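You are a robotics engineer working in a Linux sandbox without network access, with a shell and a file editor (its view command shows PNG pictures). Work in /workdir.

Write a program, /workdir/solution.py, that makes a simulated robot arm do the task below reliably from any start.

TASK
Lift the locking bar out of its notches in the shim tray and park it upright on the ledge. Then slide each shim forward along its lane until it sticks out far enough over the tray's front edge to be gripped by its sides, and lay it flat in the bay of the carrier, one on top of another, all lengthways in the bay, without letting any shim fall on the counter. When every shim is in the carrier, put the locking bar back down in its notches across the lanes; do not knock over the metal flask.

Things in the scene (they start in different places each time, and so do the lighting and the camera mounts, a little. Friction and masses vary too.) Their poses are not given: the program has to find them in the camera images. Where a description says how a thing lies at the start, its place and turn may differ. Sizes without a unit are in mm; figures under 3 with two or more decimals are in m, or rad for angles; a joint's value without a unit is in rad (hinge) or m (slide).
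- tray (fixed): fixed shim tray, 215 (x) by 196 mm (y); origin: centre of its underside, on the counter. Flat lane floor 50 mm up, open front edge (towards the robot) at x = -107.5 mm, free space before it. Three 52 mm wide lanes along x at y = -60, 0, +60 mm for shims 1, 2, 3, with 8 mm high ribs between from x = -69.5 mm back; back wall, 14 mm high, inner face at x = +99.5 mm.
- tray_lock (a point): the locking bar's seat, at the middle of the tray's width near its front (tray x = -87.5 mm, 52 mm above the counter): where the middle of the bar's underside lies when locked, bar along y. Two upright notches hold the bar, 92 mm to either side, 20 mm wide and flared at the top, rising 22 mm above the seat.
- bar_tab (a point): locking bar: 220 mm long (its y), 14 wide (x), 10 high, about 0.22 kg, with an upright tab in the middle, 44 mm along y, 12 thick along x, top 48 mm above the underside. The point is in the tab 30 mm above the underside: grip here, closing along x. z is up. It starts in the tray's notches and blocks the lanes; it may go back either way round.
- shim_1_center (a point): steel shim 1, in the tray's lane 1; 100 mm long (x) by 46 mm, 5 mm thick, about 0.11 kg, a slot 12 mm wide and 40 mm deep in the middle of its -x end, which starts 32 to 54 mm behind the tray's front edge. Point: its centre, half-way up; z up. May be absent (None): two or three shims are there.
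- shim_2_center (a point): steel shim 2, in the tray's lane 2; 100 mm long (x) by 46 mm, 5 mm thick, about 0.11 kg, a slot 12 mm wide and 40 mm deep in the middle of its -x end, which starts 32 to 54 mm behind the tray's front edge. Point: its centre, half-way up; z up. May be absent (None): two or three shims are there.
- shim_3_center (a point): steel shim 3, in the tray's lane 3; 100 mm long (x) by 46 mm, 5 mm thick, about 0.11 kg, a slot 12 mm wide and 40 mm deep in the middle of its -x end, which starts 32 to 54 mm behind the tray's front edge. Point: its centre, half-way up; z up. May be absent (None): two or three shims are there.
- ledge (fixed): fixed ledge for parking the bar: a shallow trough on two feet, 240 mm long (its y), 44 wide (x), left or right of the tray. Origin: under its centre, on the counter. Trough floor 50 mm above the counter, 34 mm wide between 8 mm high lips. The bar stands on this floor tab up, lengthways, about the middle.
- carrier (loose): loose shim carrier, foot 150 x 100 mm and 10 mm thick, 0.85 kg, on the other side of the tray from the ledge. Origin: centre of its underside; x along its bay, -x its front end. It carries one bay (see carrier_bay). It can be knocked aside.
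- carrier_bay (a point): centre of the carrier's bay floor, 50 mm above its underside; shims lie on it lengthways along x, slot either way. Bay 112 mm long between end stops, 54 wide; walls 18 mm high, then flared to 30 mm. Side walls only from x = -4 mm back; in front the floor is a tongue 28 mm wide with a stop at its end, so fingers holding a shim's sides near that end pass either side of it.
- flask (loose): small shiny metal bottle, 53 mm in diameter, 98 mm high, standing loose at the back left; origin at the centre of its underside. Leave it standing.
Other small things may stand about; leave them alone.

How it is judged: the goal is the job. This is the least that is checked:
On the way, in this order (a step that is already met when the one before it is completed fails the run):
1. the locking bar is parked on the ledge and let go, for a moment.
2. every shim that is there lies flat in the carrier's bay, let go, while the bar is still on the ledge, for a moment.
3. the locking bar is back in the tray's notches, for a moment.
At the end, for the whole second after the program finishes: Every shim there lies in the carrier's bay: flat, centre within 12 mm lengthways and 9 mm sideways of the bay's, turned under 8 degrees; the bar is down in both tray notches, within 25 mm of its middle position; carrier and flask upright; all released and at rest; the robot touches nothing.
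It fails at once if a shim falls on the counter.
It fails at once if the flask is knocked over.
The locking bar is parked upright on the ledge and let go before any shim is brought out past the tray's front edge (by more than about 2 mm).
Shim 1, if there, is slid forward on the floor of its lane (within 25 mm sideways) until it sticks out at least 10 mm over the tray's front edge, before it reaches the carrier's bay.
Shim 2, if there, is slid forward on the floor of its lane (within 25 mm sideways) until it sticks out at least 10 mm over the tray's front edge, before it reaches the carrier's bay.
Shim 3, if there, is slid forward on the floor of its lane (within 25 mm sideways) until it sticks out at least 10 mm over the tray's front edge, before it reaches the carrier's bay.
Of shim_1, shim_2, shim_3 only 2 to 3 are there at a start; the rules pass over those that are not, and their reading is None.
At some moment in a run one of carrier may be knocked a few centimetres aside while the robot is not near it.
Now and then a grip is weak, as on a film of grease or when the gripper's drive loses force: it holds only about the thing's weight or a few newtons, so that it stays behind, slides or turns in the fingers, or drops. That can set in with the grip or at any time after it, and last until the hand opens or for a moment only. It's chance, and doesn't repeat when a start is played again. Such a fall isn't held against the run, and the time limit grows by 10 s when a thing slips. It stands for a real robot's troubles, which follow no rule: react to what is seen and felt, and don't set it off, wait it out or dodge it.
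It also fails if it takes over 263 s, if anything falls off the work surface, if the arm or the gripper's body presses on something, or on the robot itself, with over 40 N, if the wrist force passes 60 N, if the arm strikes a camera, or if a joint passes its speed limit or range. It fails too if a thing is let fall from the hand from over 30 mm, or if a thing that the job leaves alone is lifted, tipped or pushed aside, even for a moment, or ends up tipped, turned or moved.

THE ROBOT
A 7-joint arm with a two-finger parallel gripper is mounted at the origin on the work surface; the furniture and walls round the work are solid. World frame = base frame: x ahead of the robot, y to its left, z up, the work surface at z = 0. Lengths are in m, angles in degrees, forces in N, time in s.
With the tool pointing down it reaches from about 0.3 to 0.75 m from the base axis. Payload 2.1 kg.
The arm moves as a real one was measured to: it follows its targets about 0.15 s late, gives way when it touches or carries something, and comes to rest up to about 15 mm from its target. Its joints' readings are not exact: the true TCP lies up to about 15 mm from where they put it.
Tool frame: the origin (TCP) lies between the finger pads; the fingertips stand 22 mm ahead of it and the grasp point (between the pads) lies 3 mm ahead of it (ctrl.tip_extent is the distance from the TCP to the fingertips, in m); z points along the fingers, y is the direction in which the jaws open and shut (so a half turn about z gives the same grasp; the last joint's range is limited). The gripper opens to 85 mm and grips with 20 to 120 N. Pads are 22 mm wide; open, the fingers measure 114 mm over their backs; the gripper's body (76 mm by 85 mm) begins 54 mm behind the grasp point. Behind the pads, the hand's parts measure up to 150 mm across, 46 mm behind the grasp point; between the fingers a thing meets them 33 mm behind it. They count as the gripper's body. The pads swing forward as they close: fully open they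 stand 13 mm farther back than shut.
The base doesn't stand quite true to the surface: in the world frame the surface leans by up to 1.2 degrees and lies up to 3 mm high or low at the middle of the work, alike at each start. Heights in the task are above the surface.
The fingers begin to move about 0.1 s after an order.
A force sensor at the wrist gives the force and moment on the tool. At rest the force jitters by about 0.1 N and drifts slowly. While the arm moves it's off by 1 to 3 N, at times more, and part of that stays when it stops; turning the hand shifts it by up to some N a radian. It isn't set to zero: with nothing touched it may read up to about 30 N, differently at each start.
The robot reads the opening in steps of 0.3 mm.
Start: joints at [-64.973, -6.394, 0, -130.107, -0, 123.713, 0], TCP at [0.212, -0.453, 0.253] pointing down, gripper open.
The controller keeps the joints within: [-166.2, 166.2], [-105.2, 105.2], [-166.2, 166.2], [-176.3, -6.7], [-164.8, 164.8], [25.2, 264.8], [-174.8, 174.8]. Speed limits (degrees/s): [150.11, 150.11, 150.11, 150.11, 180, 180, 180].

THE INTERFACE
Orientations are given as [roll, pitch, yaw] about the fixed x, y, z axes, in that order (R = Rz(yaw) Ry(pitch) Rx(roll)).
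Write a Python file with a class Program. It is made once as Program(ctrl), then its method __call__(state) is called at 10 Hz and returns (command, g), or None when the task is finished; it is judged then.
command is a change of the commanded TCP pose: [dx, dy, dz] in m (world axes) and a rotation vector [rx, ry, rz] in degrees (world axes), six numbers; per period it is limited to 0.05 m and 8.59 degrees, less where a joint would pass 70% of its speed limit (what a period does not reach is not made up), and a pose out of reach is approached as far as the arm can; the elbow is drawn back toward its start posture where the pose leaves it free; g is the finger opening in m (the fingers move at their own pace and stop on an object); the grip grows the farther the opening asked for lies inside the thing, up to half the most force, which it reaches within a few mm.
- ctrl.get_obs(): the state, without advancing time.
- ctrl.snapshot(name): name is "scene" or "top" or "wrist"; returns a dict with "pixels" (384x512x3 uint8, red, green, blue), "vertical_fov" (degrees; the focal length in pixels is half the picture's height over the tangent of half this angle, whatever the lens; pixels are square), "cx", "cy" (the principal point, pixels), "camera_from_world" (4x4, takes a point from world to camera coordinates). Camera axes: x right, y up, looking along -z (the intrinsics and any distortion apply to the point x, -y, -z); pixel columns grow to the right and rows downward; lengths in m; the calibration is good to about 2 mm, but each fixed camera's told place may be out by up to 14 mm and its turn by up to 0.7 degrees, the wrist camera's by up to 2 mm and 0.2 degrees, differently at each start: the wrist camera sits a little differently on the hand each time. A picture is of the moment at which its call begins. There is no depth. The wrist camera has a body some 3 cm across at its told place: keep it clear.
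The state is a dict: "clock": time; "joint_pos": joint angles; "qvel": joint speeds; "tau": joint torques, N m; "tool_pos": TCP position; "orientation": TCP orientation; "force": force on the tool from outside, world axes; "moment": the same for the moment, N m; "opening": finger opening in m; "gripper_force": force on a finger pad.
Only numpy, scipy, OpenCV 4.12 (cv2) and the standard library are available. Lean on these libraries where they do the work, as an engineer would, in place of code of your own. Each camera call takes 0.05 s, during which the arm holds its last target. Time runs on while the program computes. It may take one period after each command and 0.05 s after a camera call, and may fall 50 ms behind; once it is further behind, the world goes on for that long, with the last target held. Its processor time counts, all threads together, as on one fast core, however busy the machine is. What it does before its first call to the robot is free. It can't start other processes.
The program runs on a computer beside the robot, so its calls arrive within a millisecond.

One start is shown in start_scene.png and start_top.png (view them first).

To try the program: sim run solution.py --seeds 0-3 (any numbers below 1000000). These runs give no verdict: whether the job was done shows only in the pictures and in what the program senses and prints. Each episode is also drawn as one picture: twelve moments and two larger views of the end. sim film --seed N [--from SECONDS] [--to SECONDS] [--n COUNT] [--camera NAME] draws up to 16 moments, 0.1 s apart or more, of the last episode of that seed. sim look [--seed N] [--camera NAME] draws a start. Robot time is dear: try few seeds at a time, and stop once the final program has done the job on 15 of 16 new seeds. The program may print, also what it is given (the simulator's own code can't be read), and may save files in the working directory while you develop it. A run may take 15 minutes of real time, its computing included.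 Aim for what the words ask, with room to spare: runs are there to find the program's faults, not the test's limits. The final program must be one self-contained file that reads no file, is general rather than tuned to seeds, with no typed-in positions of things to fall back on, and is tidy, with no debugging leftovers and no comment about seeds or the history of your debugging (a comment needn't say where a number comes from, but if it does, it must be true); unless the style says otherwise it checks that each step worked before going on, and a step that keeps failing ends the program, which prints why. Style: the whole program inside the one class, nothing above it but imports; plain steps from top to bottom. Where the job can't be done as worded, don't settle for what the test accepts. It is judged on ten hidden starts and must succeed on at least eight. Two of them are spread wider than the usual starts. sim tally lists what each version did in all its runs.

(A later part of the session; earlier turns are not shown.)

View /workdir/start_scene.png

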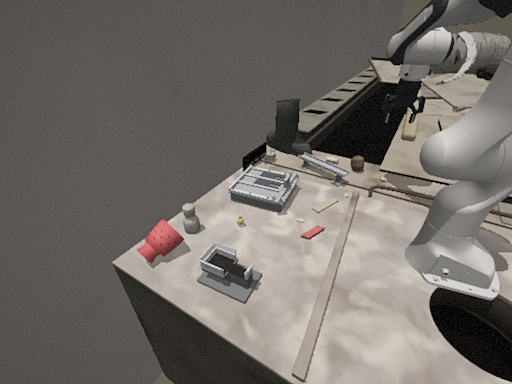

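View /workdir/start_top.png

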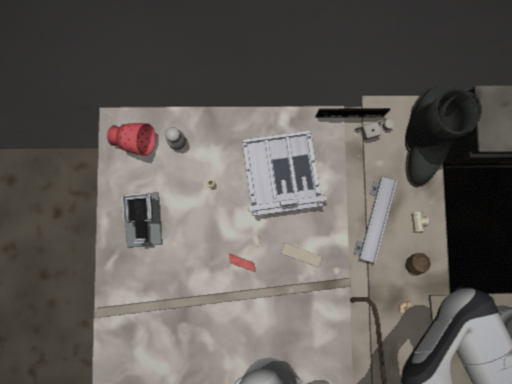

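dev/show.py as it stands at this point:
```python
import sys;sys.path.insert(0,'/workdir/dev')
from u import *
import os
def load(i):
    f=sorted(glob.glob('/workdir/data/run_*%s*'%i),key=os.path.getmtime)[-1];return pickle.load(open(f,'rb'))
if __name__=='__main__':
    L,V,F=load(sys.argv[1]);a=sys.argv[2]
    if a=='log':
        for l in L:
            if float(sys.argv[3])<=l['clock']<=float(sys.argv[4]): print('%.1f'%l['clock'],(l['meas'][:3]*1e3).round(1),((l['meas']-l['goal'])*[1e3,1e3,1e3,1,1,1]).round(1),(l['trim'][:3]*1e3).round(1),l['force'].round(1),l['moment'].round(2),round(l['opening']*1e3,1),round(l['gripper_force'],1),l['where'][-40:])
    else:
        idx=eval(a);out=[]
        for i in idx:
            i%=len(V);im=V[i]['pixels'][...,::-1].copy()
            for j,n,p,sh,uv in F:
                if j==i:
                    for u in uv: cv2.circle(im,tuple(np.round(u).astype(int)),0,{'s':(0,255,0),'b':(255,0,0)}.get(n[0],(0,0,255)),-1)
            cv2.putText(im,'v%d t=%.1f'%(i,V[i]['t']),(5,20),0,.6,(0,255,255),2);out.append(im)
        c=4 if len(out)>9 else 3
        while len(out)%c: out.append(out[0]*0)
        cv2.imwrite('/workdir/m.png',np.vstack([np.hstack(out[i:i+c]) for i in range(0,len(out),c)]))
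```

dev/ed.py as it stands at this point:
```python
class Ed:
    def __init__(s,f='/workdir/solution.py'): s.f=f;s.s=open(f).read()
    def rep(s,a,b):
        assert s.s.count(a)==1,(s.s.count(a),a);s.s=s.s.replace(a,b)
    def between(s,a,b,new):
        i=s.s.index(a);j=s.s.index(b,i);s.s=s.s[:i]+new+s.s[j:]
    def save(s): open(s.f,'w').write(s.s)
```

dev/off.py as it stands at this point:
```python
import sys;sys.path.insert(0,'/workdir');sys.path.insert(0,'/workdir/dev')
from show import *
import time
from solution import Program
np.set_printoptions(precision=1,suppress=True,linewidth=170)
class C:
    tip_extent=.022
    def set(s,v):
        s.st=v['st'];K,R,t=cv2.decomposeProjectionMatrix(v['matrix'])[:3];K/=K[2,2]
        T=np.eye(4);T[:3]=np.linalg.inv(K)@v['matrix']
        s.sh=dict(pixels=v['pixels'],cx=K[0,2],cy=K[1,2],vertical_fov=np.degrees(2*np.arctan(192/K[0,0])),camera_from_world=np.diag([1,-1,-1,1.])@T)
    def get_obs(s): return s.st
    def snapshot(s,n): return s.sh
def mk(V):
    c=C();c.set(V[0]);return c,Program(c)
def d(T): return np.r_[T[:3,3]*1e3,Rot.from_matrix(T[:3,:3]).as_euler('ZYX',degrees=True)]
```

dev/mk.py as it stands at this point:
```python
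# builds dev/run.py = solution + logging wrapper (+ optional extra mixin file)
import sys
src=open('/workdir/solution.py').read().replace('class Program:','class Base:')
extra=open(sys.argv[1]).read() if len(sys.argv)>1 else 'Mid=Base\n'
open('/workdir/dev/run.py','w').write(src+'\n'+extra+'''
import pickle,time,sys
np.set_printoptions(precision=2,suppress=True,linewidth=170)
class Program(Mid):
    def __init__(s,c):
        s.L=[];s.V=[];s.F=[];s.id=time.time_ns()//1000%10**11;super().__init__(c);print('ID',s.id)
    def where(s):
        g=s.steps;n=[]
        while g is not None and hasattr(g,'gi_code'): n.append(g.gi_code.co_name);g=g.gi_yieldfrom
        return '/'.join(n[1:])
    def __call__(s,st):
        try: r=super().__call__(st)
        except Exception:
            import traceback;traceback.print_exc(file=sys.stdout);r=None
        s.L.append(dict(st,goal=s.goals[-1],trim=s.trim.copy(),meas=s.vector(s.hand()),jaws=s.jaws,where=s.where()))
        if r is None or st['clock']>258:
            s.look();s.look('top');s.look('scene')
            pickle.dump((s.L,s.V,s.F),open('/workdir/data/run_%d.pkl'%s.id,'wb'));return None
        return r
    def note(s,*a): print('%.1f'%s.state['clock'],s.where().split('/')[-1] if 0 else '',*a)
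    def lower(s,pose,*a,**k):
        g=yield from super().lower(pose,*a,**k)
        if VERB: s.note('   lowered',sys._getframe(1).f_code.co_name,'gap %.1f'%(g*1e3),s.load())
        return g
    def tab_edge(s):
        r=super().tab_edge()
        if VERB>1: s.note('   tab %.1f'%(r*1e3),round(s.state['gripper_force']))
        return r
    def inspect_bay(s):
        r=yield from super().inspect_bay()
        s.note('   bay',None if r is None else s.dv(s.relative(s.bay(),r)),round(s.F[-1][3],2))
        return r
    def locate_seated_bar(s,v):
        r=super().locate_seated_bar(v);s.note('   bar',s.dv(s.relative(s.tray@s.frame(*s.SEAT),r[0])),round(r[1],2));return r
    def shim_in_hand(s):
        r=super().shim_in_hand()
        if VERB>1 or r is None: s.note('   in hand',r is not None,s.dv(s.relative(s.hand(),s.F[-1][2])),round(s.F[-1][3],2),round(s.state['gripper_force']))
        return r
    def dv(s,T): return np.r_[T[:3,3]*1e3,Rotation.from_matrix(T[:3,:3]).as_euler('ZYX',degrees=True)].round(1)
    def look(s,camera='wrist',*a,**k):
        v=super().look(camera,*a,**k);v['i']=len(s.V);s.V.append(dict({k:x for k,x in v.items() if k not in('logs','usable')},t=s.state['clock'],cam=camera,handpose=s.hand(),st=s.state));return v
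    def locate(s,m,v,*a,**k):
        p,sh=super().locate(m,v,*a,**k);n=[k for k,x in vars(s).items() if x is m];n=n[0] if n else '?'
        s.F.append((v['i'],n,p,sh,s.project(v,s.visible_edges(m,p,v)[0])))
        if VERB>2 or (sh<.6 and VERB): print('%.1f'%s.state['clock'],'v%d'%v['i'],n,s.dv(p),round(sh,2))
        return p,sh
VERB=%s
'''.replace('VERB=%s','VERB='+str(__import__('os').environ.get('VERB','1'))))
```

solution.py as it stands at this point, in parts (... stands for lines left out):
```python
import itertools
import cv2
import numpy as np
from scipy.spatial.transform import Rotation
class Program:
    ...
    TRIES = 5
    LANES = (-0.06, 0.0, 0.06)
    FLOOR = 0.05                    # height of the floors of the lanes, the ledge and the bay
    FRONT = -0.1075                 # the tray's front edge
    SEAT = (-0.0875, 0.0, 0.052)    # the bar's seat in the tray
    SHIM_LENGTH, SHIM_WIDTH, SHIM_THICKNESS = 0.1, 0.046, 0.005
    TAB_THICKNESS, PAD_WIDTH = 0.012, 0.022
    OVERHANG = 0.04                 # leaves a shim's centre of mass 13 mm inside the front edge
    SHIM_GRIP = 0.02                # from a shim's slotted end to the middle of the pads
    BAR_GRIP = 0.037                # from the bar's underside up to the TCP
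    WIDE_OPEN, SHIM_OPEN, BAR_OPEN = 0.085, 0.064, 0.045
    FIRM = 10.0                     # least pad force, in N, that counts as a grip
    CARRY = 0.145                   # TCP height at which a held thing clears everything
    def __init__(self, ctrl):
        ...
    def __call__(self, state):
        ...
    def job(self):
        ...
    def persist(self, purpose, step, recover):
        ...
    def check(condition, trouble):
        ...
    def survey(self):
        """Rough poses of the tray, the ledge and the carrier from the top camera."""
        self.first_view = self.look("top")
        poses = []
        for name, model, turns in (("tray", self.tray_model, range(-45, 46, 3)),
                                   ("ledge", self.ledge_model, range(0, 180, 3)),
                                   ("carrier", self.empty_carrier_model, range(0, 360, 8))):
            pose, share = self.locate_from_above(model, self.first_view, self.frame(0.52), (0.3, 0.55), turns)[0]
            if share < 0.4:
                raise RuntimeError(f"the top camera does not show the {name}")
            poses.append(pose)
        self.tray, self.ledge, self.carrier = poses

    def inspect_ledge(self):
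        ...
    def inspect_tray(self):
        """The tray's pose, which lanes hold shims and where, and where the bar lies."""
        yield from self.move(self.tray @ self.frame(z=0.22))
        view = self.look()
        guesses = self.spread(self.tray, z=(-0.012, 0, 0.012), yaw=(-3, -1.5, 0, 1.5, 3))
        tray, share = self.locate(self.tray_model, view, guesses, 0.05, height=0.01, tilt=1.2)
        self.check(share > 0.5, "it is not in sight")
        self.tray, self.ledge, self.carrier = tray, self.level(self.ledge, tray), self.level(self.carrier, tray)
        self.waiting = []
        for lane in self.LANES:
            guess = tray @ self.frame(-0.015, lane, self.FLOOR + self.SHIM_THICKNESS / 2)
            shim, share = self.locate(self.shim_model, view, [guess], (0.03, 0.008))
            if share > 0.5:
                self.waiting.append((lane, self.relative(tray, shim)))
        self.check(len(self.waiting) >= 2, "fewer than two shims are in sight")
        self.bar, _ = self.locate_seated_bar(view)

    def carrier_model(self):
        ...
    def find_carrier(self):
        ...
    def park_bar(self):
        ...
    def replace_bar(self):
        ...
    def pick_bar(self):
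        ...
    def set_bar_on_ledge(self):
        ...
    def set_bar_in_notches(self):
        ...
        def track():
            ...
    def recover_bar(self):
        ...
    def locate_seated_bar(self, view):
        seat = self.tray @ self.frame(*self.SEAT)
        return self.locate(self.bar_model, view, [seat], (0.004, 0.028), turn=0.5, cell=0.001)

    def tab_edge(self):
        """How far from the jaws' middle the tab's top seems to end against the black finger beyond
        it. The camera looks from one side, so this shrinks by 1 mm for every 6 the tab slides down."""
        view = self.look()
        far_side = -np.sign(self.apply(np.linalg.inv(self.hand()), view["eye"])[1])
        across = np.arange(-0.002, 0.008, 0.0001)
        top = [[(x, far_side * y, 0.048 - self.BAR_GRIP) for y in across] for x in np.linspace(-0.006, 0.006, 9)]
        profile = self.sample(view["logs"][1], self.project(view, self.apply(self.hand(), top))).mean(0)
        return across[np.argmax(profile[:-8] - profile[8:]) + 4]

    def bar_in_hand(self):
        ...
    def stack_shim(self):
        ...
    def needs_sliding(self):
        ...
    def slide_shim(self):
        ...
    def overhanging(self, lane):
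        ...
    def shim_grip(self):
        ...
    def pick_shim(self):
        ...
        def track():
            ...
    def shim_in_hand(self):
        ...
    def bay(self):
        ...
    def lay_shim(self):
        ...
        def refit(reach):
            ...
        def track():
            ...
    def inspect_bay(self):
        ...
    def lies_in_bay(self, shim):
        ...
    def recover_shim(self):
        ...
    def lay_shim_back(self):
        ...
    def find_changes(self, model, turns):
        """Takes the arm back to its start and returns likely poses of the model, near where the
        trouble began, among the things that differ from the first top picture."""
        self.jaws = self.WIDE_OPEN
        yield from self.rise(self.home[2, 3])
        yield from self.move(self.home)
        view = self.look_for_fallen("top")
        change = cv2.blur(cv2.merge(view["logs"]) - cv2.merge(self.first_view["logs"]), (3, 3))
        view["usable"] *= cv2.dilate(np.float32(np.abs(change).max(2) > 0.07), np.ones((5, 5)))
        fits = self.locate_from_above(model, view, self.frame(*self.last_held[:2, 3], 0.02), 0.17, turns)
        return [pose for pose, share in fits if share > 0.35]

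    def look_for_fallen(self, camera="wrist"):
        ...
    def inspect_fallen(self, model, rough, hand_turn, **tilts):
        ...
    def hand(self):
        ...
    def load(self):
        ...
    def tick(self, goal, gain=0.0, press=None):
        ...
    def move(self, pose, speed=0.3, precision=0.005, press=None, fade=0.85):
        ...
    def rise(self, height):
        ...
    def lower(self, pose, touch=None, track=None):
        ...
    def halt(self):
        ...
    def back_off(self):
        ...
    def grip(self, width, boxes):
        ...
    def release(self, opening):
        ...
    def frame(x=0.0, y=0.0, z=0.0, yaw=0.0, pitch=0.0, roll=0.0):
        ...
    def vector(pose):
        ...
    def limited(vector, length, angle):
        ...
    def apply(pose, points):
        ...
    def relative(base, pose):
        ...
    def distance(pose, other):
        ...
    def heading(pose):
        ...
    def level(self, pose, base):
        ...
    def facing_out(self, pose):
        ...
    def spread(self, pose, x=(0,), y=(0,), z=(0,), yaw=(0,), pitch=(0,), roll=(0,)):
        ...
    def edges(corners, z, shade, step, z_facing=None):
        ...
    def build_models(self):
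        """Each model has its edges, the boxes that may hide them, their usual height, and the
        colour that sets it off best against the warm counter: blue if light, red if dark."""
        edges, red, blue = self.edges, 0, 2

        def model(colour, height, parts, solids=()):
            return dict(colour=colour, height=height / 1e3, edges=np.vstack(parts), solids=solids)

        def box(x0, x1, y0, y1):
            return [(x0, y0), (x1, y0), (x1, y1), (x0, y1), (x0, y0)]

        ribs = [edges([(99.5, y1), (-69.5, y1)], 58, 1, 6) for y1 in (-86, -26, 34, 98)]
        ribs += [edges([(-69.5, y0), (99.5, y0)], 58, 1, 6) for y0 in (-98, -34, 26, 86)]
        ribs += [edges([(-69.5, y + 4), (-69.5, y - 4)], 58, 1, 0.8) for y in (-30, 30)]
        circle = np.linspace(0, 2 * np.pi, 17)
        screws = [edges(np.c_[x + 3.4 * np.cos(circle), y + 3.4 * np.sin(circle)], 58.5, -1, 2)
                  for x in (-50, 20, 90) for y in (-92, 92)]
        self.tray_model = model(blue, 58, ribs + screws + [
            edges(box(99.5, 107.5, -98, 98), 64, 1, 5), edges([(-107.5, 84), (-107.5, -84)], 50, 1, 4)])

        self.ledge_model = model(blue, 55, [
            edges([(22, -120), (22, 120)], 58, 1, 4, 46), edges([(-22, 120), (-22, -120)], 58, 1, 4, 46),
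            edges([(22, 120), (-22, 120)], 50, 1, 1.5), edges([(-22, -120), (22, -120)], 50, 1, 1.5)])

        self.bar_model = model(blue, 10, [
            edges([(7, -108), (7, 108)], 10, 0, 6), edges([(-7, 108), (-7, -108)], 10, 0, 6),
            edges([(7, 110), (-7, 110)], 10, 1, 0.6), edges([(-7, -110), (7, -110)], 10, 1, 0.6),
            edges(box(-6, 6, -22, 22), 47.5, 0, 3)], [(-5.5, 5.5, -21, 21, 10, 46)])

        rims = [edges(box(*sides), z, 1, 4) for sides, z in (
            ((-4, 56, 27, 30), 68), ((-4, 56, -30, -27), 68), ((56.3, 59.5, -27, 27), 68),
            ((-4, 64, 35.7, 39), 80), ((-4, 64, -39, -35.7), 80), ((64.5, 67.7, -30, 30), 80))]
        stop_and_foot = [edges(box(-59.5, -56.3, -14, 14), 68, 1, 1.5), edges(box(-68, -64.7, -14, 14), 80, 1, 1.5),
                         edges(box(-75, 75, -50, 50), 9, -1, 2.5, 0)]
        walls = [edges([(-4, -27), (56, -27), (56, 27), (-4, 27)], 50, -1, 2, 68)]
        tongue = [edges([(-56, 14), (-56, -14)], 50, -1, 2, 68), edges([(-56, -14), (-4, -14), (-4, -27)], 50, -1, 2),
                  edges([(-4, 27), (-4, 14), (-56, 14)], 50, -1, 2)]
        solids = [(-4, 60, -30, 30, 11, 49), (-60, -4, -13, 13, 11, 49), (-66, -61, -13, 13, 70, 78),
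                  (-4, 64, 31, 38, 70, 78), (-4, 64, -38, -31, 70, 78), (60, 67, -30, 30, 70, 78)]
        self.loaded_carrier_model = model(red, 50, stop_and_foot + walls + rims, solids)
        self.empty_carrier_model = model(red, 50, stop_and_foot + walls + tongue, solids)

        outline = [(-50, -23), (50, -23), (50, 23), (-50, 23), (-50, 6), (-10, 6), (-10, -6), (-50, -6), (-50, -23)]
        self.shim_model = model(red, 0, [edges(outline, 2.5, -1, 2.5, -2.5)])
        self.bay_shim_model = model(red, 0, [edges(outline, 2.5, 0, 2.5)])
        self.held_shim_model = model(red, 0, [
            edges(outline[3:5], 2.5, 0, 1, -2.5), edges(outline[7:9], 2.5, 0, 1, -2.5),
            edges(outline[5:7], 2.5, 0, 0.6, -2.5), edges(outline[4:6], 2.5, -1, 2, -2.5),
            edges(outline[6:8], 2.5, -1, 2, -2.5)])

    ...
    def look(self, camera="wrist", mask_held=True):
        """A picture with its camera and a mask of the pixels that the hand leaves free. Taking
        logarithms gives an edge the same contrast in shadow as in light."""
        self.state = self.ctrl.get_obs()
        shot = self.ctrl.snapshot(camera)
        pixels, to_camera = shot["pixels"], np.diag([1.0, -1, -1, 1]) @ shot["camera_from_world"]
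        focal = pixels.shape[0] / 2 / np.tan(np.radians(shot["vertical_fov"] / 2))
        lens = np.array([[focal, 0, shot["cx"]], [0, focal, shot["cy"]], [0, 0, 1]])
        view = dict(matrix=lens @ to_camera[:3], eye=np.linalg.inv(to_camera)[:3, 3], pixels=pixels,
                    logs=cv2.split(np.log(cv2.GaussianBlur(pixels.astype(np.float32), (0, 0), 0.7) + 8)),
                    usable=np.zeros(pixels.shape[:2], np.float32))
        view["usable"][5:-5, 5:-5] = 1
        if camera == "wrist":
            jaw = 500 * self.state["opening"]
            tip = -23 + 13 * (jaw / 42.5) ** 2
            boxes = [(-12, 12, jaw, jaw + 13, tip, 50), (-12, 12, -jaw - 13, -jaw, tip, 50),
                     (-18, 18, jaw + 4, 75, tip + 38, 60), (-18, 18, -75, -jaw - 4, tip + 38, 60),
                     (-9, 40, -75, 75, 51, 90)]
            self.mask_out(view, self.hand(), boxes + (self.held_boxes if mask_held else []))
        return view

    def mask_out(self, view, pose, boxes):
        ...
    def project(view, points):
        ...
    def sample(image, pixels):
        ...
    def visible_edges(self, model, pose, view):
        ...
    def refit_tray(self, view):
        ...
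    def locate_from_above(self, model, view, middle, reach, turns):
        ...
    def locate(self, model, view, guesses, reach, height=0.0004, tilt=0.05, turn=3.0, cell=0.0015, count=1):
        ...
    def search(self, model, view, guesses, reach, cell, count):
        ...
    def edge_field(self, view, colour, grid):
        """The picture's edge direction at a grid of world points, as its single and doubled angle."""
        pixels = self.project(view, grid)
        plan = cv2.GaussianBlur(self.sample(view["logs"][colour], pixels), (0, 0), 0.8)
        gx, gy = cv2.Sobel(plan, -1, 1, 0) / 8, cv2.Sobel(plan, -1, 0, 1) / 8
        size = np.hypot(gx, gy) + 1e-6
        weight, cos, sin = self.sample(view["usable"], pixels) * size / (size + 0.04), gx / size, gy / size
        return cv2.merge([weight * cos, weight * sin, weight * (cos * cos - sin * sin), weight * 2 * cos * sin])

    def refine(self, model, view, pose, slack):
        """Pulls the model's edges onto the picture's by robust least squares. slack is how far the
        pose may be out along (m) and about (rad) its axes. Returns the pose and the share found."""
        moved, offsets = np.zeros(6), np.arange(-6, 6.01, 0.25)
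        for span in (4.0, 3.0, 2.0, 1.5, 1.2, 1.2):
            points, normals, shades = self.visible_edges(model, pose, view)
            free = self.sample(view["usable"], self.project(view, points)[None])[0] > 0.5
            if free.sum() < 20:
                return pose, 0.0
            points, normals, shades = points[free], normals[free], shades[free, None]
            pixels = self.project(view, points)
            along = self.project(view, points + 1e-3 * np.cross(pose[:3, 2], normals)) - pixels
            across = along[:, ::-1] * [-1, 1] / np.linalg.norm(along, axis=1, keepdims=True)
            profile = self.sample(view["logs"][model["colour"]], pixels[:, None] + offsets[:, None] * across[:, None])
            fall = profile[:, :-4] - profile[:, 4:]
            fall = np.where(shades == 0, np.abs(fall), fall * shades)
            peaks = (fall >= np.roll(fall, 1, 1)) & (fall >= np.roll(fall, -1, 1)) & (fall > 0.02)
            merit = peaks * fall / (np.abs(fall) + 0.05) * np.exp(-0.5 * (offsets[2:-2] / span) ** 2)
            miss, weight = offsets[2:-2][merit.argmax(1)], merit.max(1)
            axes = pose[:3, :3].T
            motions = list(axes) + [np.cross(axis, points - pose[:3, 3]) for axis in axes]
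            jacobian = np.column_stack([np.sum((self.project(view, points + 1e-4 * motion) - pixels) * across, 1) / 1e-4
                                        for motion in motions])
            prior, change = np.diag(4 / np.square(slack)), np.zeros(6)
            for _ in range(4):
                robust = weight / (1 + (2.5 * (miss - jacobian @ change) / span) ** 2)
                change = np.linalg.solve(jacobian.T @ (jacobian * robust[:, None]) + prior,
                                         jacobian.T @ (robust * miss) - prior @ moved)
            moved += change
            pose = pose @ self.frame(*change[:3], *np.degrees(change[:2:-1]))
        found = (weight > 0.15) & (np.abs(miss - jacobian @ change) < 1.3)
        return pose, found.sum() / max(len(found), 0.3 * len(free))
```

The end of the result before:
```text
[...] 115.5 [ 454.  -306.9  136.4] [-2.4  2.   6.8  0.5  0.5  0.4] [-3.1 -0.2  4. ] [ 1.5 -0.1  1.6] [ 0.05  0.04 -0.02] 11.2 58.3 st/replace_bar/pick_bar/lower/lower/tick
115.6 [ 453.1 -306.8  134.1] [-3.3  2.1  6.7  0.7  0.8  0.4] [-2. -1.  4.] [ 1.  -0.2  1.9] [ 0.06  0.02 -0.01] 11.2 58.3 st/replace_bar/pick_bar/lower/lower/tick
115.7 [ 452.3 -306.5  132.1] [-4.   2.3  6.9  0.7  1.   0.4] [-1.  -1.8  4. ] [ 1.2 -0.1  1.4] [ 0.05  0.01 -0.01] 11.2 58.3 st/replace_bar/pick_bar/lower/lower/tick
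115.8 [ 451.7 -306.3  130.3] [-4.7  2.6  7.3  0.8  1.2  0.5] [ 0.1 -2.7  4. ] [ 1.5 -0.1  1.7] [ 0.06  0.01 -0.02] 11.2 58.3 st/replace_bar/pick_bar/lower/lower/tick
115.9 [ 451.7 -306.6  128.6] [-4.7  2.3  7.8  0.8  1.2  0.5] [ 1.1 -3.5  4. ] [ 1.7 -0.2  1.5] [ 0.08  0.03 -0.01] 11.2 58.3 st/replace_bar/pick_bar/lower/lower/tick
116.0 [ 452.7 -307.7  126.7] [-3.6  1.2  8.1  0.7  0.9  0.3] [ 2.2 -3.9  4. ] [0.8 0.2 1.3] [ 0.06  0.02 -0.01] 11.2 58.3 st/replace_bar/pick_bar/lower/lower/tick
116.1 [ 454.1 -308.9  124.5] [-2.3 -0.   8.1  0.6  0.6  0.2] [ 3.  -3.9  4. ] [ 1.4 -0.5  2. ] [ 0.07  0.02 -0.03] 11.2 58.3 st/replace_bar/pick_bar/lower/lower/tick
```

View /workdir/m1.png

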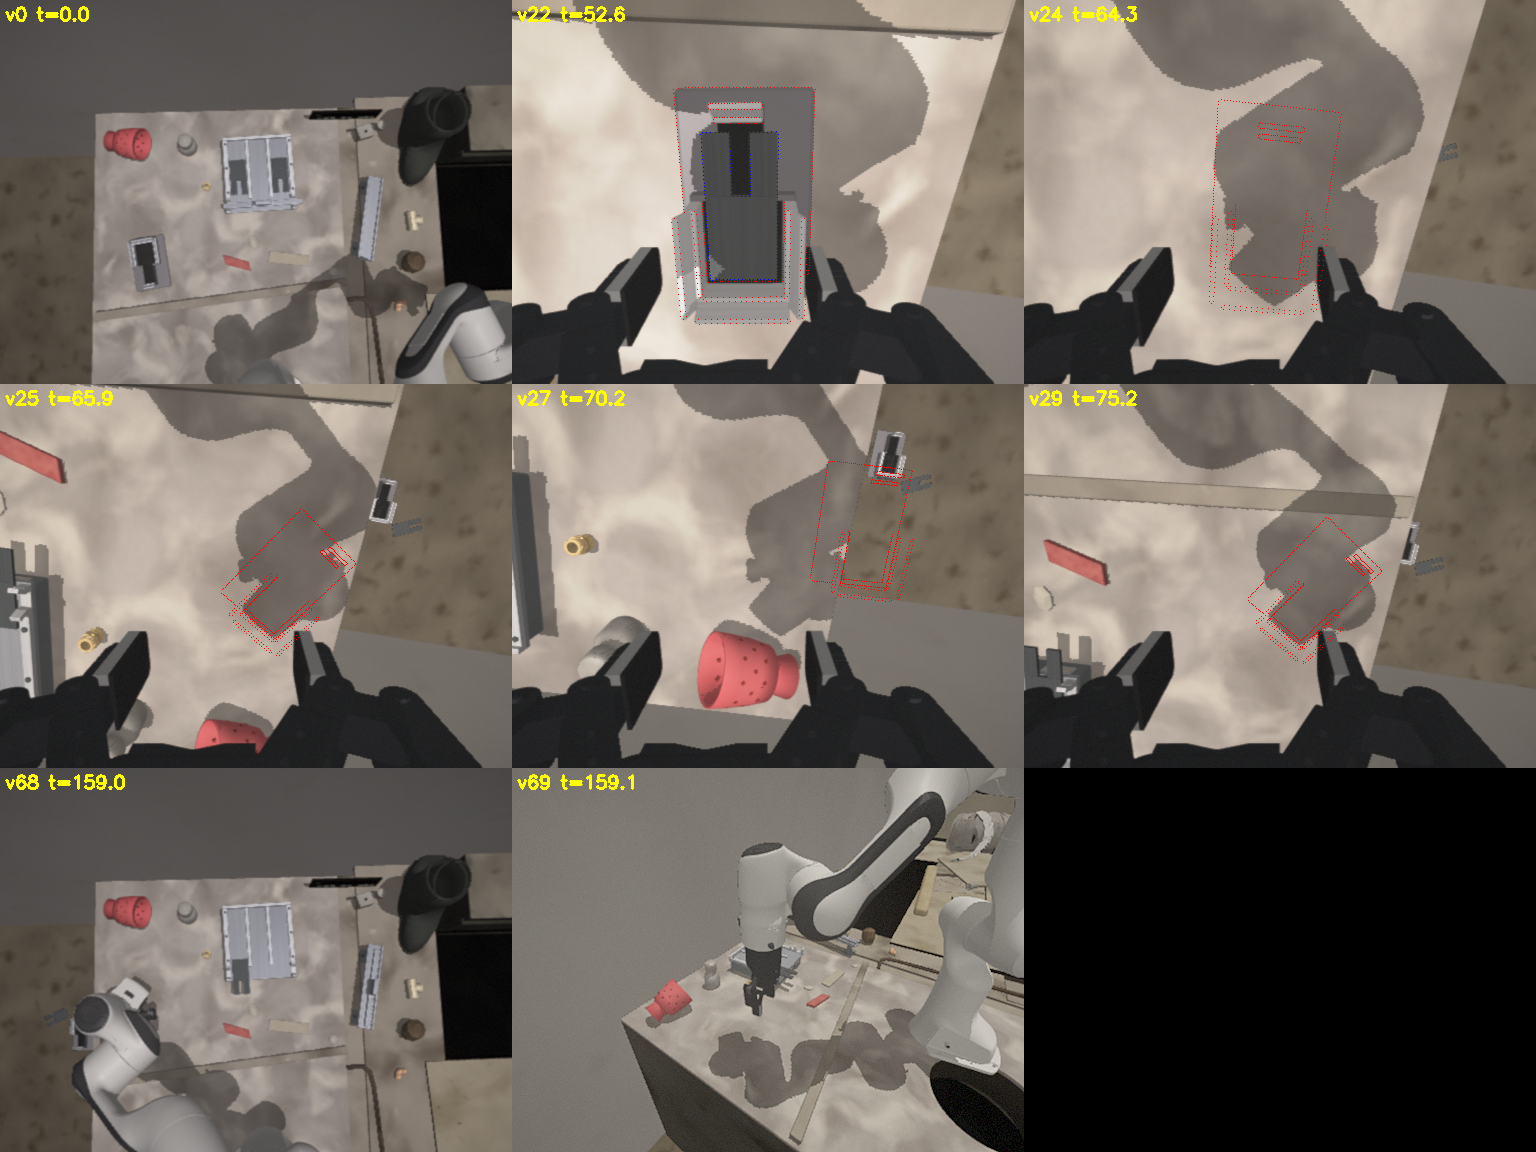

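```bash
cd /workdir; sim film --seed 10 --from 52 --to 64 --n 16 --camera scene; python3 dev/show.py 19460906328 "[40,43,47,56,65,-2]"; cp m.png m1.png; python3 dev/show.py 19246235786 "[2,4,54,55,56,65]"; python3 -c "
import cv2,numpy as np
cv2.imwrite('m1.png',np.vstack([cv2.imread('m1.png'),cv2.imread('m.png')]))"; ls -t pics | head -1
```

View /workdir/m1.png

```text
picture: /workdir/pics/part_0_10.png
part_0_10.png
```

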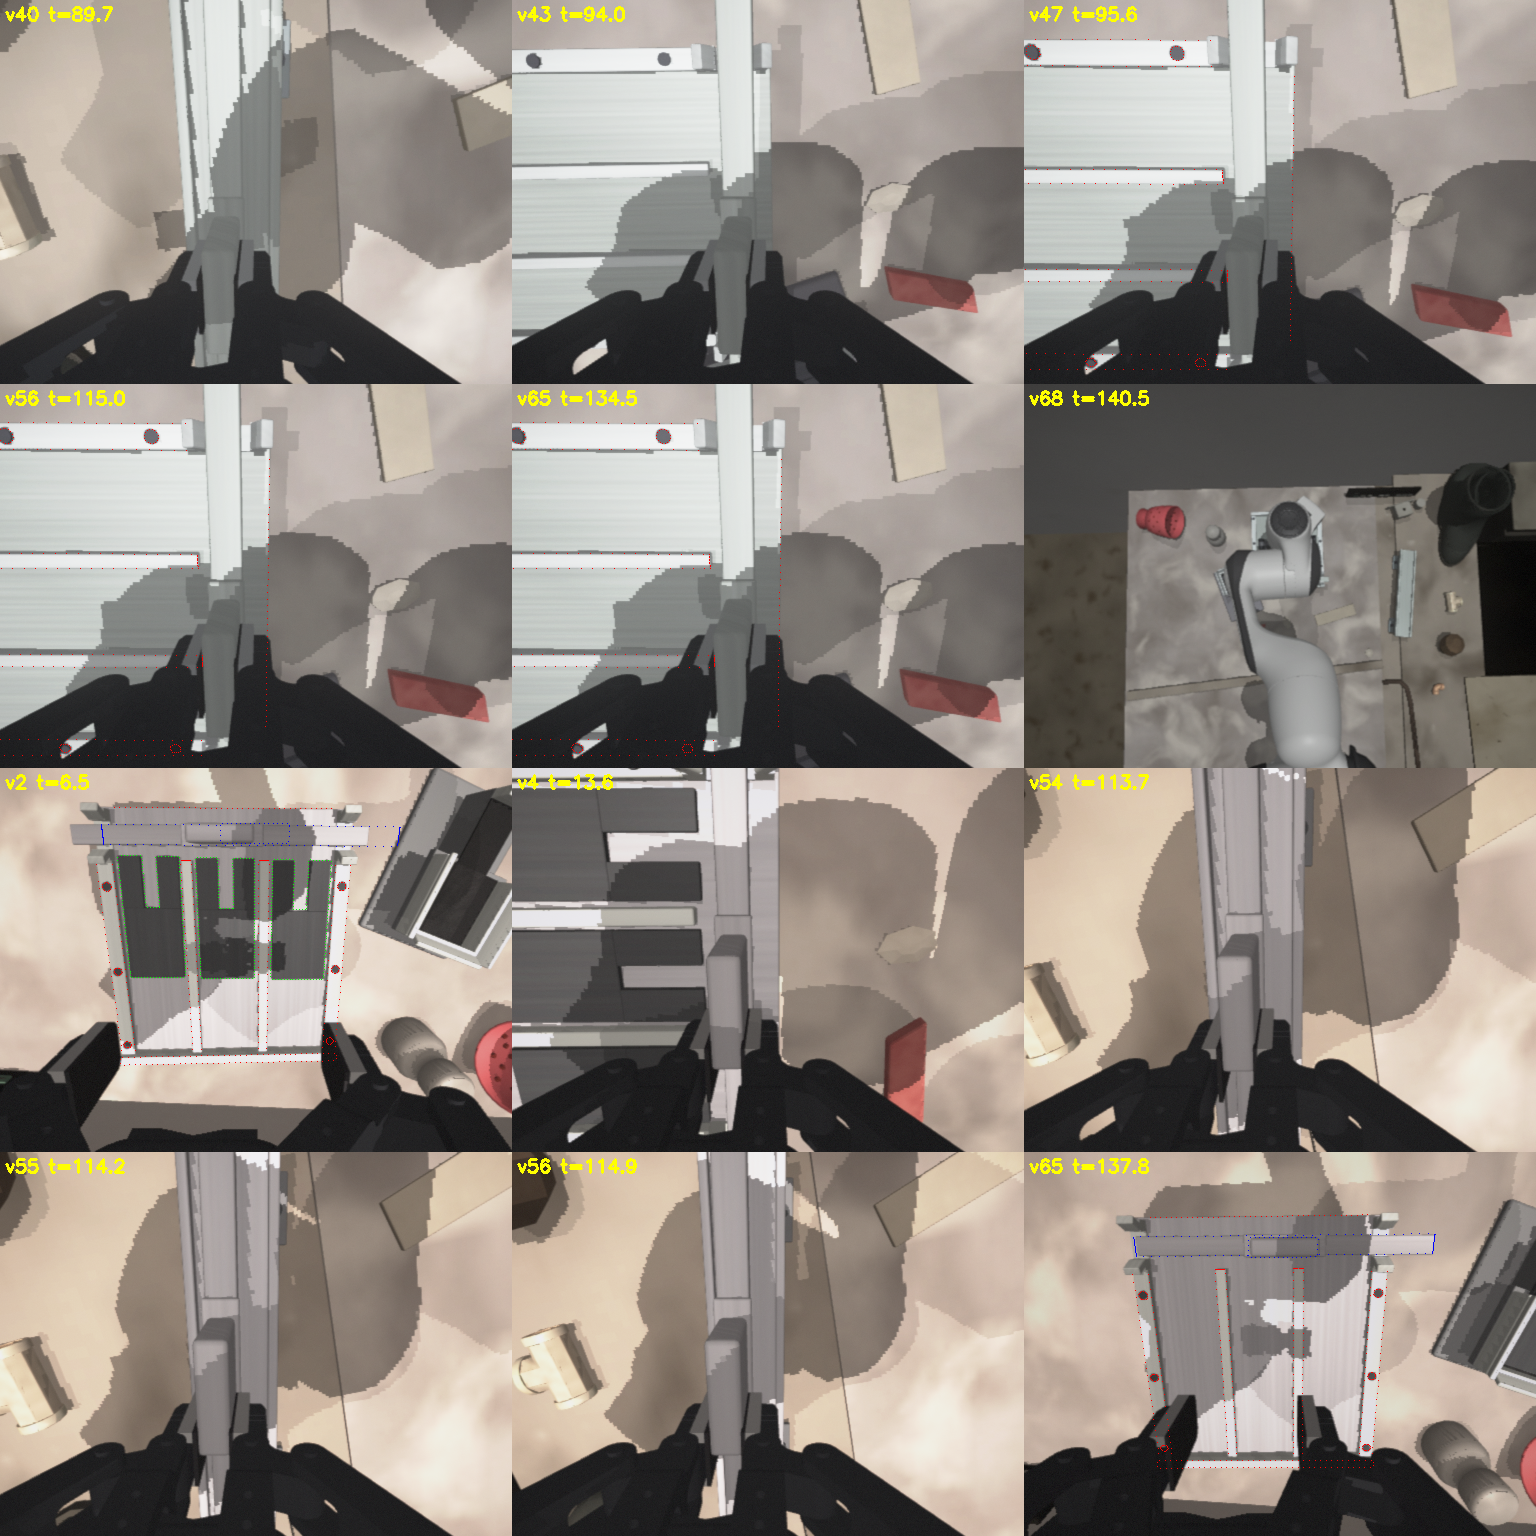

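View /workdir/pics/part_0_10.png

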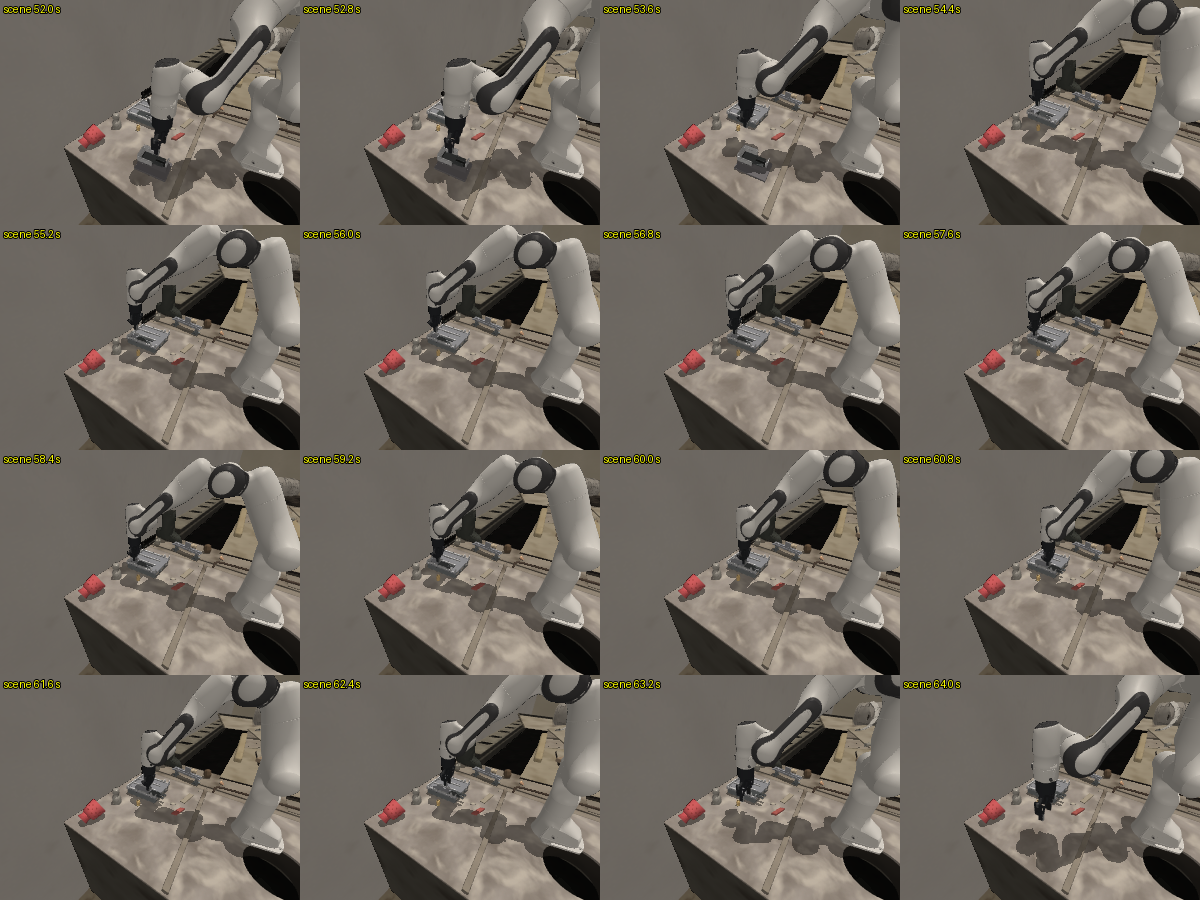

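```bash
cd /workdir; sim film --seed 10 --from 53.2 --to 54.3 --n 12 --camera scene; python3 dev/show.py 19245907021 log 52.4 54.4
```

View /workdir/pics/part_1_10.png

```text
picture: /workdir/pics/part_1_10.png
52.5 [354.9 325.5 143.9] [-1.  -1.1  0.7 -0.3 -1.   0.2] [-1.1 -0.6  1.3] [2.2 7.7 4.5] [-0.24  0.17 -0.09] 64.1 0.0 y_shim/inspect_bay/inspect_bay/move/tick
52.6 [355.3 325.9 143.2] [-2.7  1.  -0.1 -0.3 -0.9  0.1] [-0.9 -0.5  1.1] [1.8 7.5 4.9] [-0.25  0.19 -0.1 ] 64.1 0.0 persist/stack_shim/slide_shim/move/tick
52.7 [355.8 326.4 143.8] [-7.8  6.5  0.5 -0.  -1.   0.2] [-0.8 -0.4  0.9] [1.7 7.9 5.1] [-0.26  0.21 -0.1 ] 64.1 0.0 persist/stack_shim/slide_shim/move/tick
52.8 [356.7 326.  144. ] [-16.   14.1   0.7   0.2  -1.    0.2] [-0.6 -0.3  0.8] [1.5 7.9 5. ] [-0.23  0.22 -0.09] 50.9 0.0 persist/stack_shim/slide_shim/move/tick
52.9 [359.6 323.  144.1] [-25.   21.7   0.7   0.3  -1.    0.2] [-0.5 -0.3  0.7] [1.5 8.  4.8] [-0.21  0.22 -0.1 ] 35.9 0.0 persist/stack_shim/slide_shim/move/tick
53.0 [366.4 316.5 144.2] [-32.7  28.    0.9   0.4  -1.    0.2] [-0.5 -0.2  0.6] [1.3 8.5 4.1] [-0.2   0.24 -0.11] 20.7 0.0 persist/stack_shim/slide_shim/move/tick
53.1 [377.3 306.4 144.5] [-38.3  32.5   1.1   0.4  -1.1   0.2] [-0.4 -0.2  0.5] [0.5 8.8 6.1] [-0.22  0.23 -0.11] 5.8 0.0 persist/stack_shim/slide_shim/move/tick
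53.2 [391.4 293.4 144.8] [-42.6  35.8   1.4   0.4  -1.2   0.2] [-0.3 -0.2  0.4] [1.8 8.  5.6] [-0.23  0.23 -0.11] 0.0 0.0 persist/stack_shim/slide_shim/move/tick
53.3 [407.6 278.7 145.1] [-46.1  38.5   1.6   0.4  -1.3   0.2] [-0.3 -0.2  0.3] [1.5 7.6 4.6] [-0.23  0.22 -0.11] 0.0 0.0 persist/stack_shim/slide_shim/move/tick
53.4 [425.5 262.5 145.4] [-48.9  40.6   1.9   0.5  -1.5   0.1] [-0.2 -0.1  0.3] [1.3 7.9 4.4] [-0.24  0.23 -0.11] 0.0 0.0 persist/stack_shim/slide_shim/move/tick
53.5 [444.9 245.  145.7] [-50.8  41.9   2.1   0.5  -1.8   0. ] [-0.2 -0.1  0.3] [1.5 8.4 4.5] [-0.24  0.22 -0.11] 0.0 0.0 persist/stack_shim/slide_shim/move/tick
53.6 [465.5 226.2 146. ] [-51.7  42.1   2.4   0.6  -2.   -0.1] [-0.2 -0.1  0.2] [2.4 7.9 4.3] [-0.24  0.23 -0.1 ] 0.0 0.0 persist/stack_shim/slide_shim/move/tick
53.7 [486.3 206.9 146.4] [-52.2  41.6   2.7   0.6  -2.2  -0.3] [-0.1 -0.1  0.2] [1.2 9.4 3.4] [-0.23  0.23 -0.12] 0.0 0.0 persist/stack_shim/slide_shim/move/tick
53.8 [507.3 187.5 146.7] [-51.9  40.5   3.    0.6  -2.2  -0.3] [-0.1 -0.1  0.2] [1.3 7.9 5.8] [-0.23  0.24 -0.12] 0.0 0.0 persist/stack_shim/slide_shim/move/tick
53.9 [528.3 168.3 147. ] [-50.6  38.7   3.2   0.5  -2.3  -0.4] [-0.1 -0.1  0.1] [1.8 7.9 4.5] [-0.24  0.24 -0.12] 0.0 0.0 persist/stack_shim/slide_shim/move/tick
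54.0 [548.8 149.6 147.2] [-48.5  36.3   3.3   0.5  -2.3  -0.5] [-0.1 -0.   0.1] [1.3 7.3 5.4] [-0.24  0.23 -0.13] 0.0 0.0 persist/stack_shim/slide_shim/move/tick
54.1 [568.6 131.8 147.1] [-45.3  33.1   3.2   0.4  -2.3  -0.6] [-0.1 -0.   0.1] [3.  7.5 5.2] [-0.24  0.22 -0.12] 0.0 0.0 persist/stack_shim/slide_shim/move/tick
54.2 [587.3 115.1 146.9] [-41.1  29.2   3.    0.3  -2.3  -0.7] [-0.1 -0.   0.1] [3.3 8.1 4.5] [-0.26  0.22 -0.13] 0.0 0.0 persist/stack_shim/slide_shim/move/tick
54.3 [604.5  99.9 146.6] [-35.7  24.5   2.7   0.2  -2.3  -0.8] [-0.1 -0.   0.1] [2.  8.9 4.5] [-0.26  0.2  -0.14] 0.0 0.0 persist/stack_shim/slide_shim/move/tick
```

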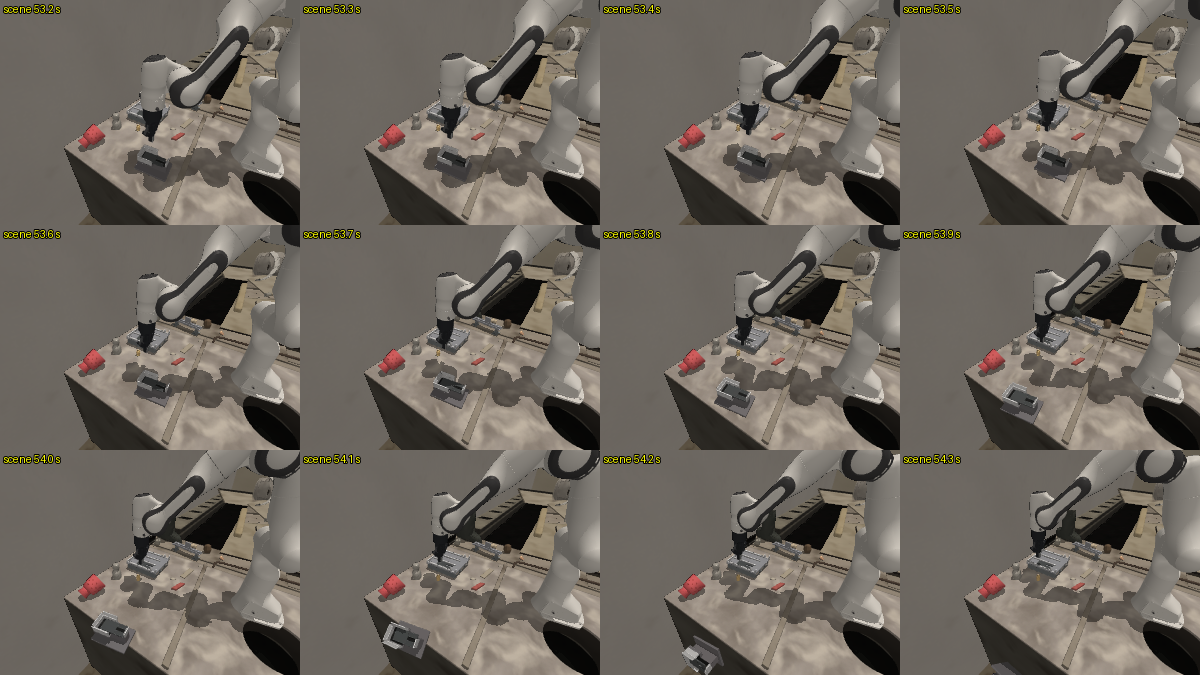

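```bash
cd /workdir; python3 - <<'E'
import sys;sys.path.insert(0,'dev')
from ed import Ed
e=Ed()
e.rep('''        view = dict(matrix=lens @ to_camera[:3], eye=np.linalg.inv(to_camera)[:3, 3], pixels=pixels,
                    logs=cv2.split(np.log(cv2.GaussianBlur(pixels.astype(np.float32), (0, 0), 0.7) + 8)),
                    usable=np.zeros(pixels.shape[:2], np.float32))
''','''        red, green, blue = cv2.split(np.log(cv2.GaussianBlur(pixels.astype(np.float32), (0, 0), 0.7) + 8))
        view = dict(matrix=lens @ to_camera[:3], eye=np.linalg.inv(to_camera)[:3, 3],
                    red=red, green=green, blue=blue, cool=1.5 * (blue - red), usable=np.zeros_like(red))
''')
e.rep('view["logs"][1]','view["green"]')
e.rep('view["logs"][colour]','view[colour]')
e.rep('view["logs"][model["colour"]]','view[model["colour"]]')
e.rep('''        change = cv2.blur(cv2.merge(view["logs"]) - cv2.merge(self.first_view["logs"]), (3, 3))
''','''        change = cv2.blur(cv2.merge([view[colour] - self.first_view[colour] for colour in ("red", "blue", "cool")]), (3, 3))
''')
e.rep('''colour that sets it off best against the warm counter: blue if light, red if dark."""
        edges, red, blue = self.edges, 0, 2
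''','''colour that sets it off best against the warm counter: blue if light, red if dark, and
        their ratio, cool, if it is about as light as the counter."""
        edges = self.edges
''')
e.s=e.s.replace('model(blue,','model("blue",').replace('model(red,','model("red",')
e.rep('''        rims = [''','''        self.bar_ends_model = model("cool", 10, [
            edges([(7, 104), (7, 110), (-7, 110), (-7, 104)], 10, 1, 0.6),
            edges([(-7, -104), (-7, -110), (7, -110), (7, -104)], 10, 1, 0.6)])

        rims = [''')
e.rep('''        return self.locate(self.bar_model, view, [seat], (0.004, 0.028), turn=0.5, cell=0.001)''','''        return self.locate(self.bar_ends_model, view, [seat], (0.004, 0.024), turn=0.3, cell=0.001)''')
e.save()
m=Ed('dev/mk.py')
m.rep("{k:x for k,x in v.items() if k not in('logs','usable')},","{k:v[k] for k in('matrix','eye')},pixels=s.px,")
m.rep("        s.L=[];","        s.px=None;c=Spy(c,s);s.L=[];")
m.rep("class Program(Mid):",'''class Spy:
    def __init__(s,c,o): s.c=c;s.o=o;s.tip_extent=c.tip_extent;s.get_obs=c.get_obs
    def snapshot(s,n):
        r=s.c.snapshot(n);s.o.px=r['pixels'];return r
class Program(Mid):''')
m.save()
E
cd dev; cat > o3.py <<'E'
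from off import *
out=[]
for f in sorted(glob.glob('../data/run_*')):
    L,V,F=pickle.load(open(f,'rb'));c,P=mk(V)
    for i in [f[0] for f in F if f[1]=='bar_model' and abs(V[f[0]]['handpose'][1,3])<.12 and V[f[0]]['handpose'][2,3]>.19]:
        tr=[f[2] for f in F if f[1]=='tray_model' and f[0]<=i][-1];old=[f for f in F if f[0]==i and f[1]=='bar_model'][0]
        c.set(V[i]);v=P.look();P.tray=tr;p,sh=P.locate_seated_bar(v)
        print(f[-15:-4],i,'old %.1f'%d(P.relative(tr,old[2]))[1],'new',d(P.relative(tr,p))[[0,1,3]],round(sh,2))
        X,Y=np.meshgrid(np.arange(-260,260)/2e3,np.arange(-210,-140)/2e3)
        uv=P.project(v,P.apply(tr,np.stack([Y,X,X*0+.062],-1)))
        a=np.clip(P.sample(v['cool'],uv)*500+160,0,255).astype(np.uint8);a=cv2.cvtColor(a,cv2.COLOR_GRAY2BGR)
        y=d(P.relative(tr,p))[1]
        for s in(-110,110): cv2.line(a,(int((y+s)*2+260),0),(int((y+s)*2+260),14),(0,0,255),1)
        out.append(a)
while len(out)%3: out.append(out[0]*0)
cv2.imwrite('../m.png',np.vstack([np.hstack(out[i:i+3]) for i in range(0,len(out),3)]))
E
python3 o3.py
```

View /workdir/m.png

```text
17513595490 3 old 6.6 new [-88.    6.5  -0.1] 1.0
17796340395 3 old 6.0 new [-87.9  -1.2  -0.1] 1.0
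17796341087 3 old -8.0 new [-88.   -7.4  -0. ] 1.0
17796388225 3 old -0.5 new [-88.2  -1.2   0. ] 0.78
17796631447 3 old 4.2 new [-88.3   3.7  -0. ] 0.99
18708585828 2 old 6.0 new [-87.8  -1.1  -0. ] 1.0
18708585828 50 old -5.9 new [-88.   -5.4   0. ] 0.5
18708753555 2 old 4.2 new [-87.8   3.8  -0. ] 0.99
18708753555 66 old 1.2 new [-86.8   1.1  -0.2] 0.99
18708921379 2 old -0.4 new [-87.9  -1.    0. ] 0.67
18708921379 52 old 2.5 new [-87.5   1.8  -0.2] 0.88
19004471210 2 old -7.9 new [-87.9  -7.9  -0.1] 0.99
19004662120 2 old -4.4 new [-88.   -5.   -0.1] 1.0
19004756420 2 old -6.5 new [-87.6  -7.3  -0.1] 1.0
19245879015 2 old -3.5 new [-87.6  -4.3  -0.2] 1.0
19245879015 49 old 1.4 new [-86.5   0.5  -0.2] 1.0
19245880771 2 old 5.0 new [-87.8   4.5   0. ] 0.99
19245880771 71 old 1.8 new [-86.7   1.6  -0. ] 0.99
19245907021 2 old -3.6 new [-87.8  -4.1  -0.1] 0.97
19246235786 2 old 21.4 new [-87.6  -1.5   0. ] 1.0
19246235786 65 old 18.7 new [-85.8  19.   -0. ] 0.5
19246235786 75 old -4.1 new [-87.   -4.2  -0.2] 1.0
19415673896 2 old -4.0 new [-87.8  -4.2  -0. ] 0.99
19415673896 70 old 1.5 new [-86.5   0.9  -0.1] 0.98
19460906328 2 old 7.8 new [-87.6   7.3  -0.1] 0.99
19460906328 66 old 0.3 new [-87.8   0.2  -0. ] 0.5
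19465724418 2 old 6.6 new [-87.8   5.9  -0.1] 0.93
19465724418 71 old 2.5 new [-87.7   1.9  -0.2] 0.98
19492290398 2 old 0.3 new [-87.9  -0.1  -0. ] 0.99
19492290398 70 old 1.9 new [-87.4   1.4  -0.2] 0.99
```

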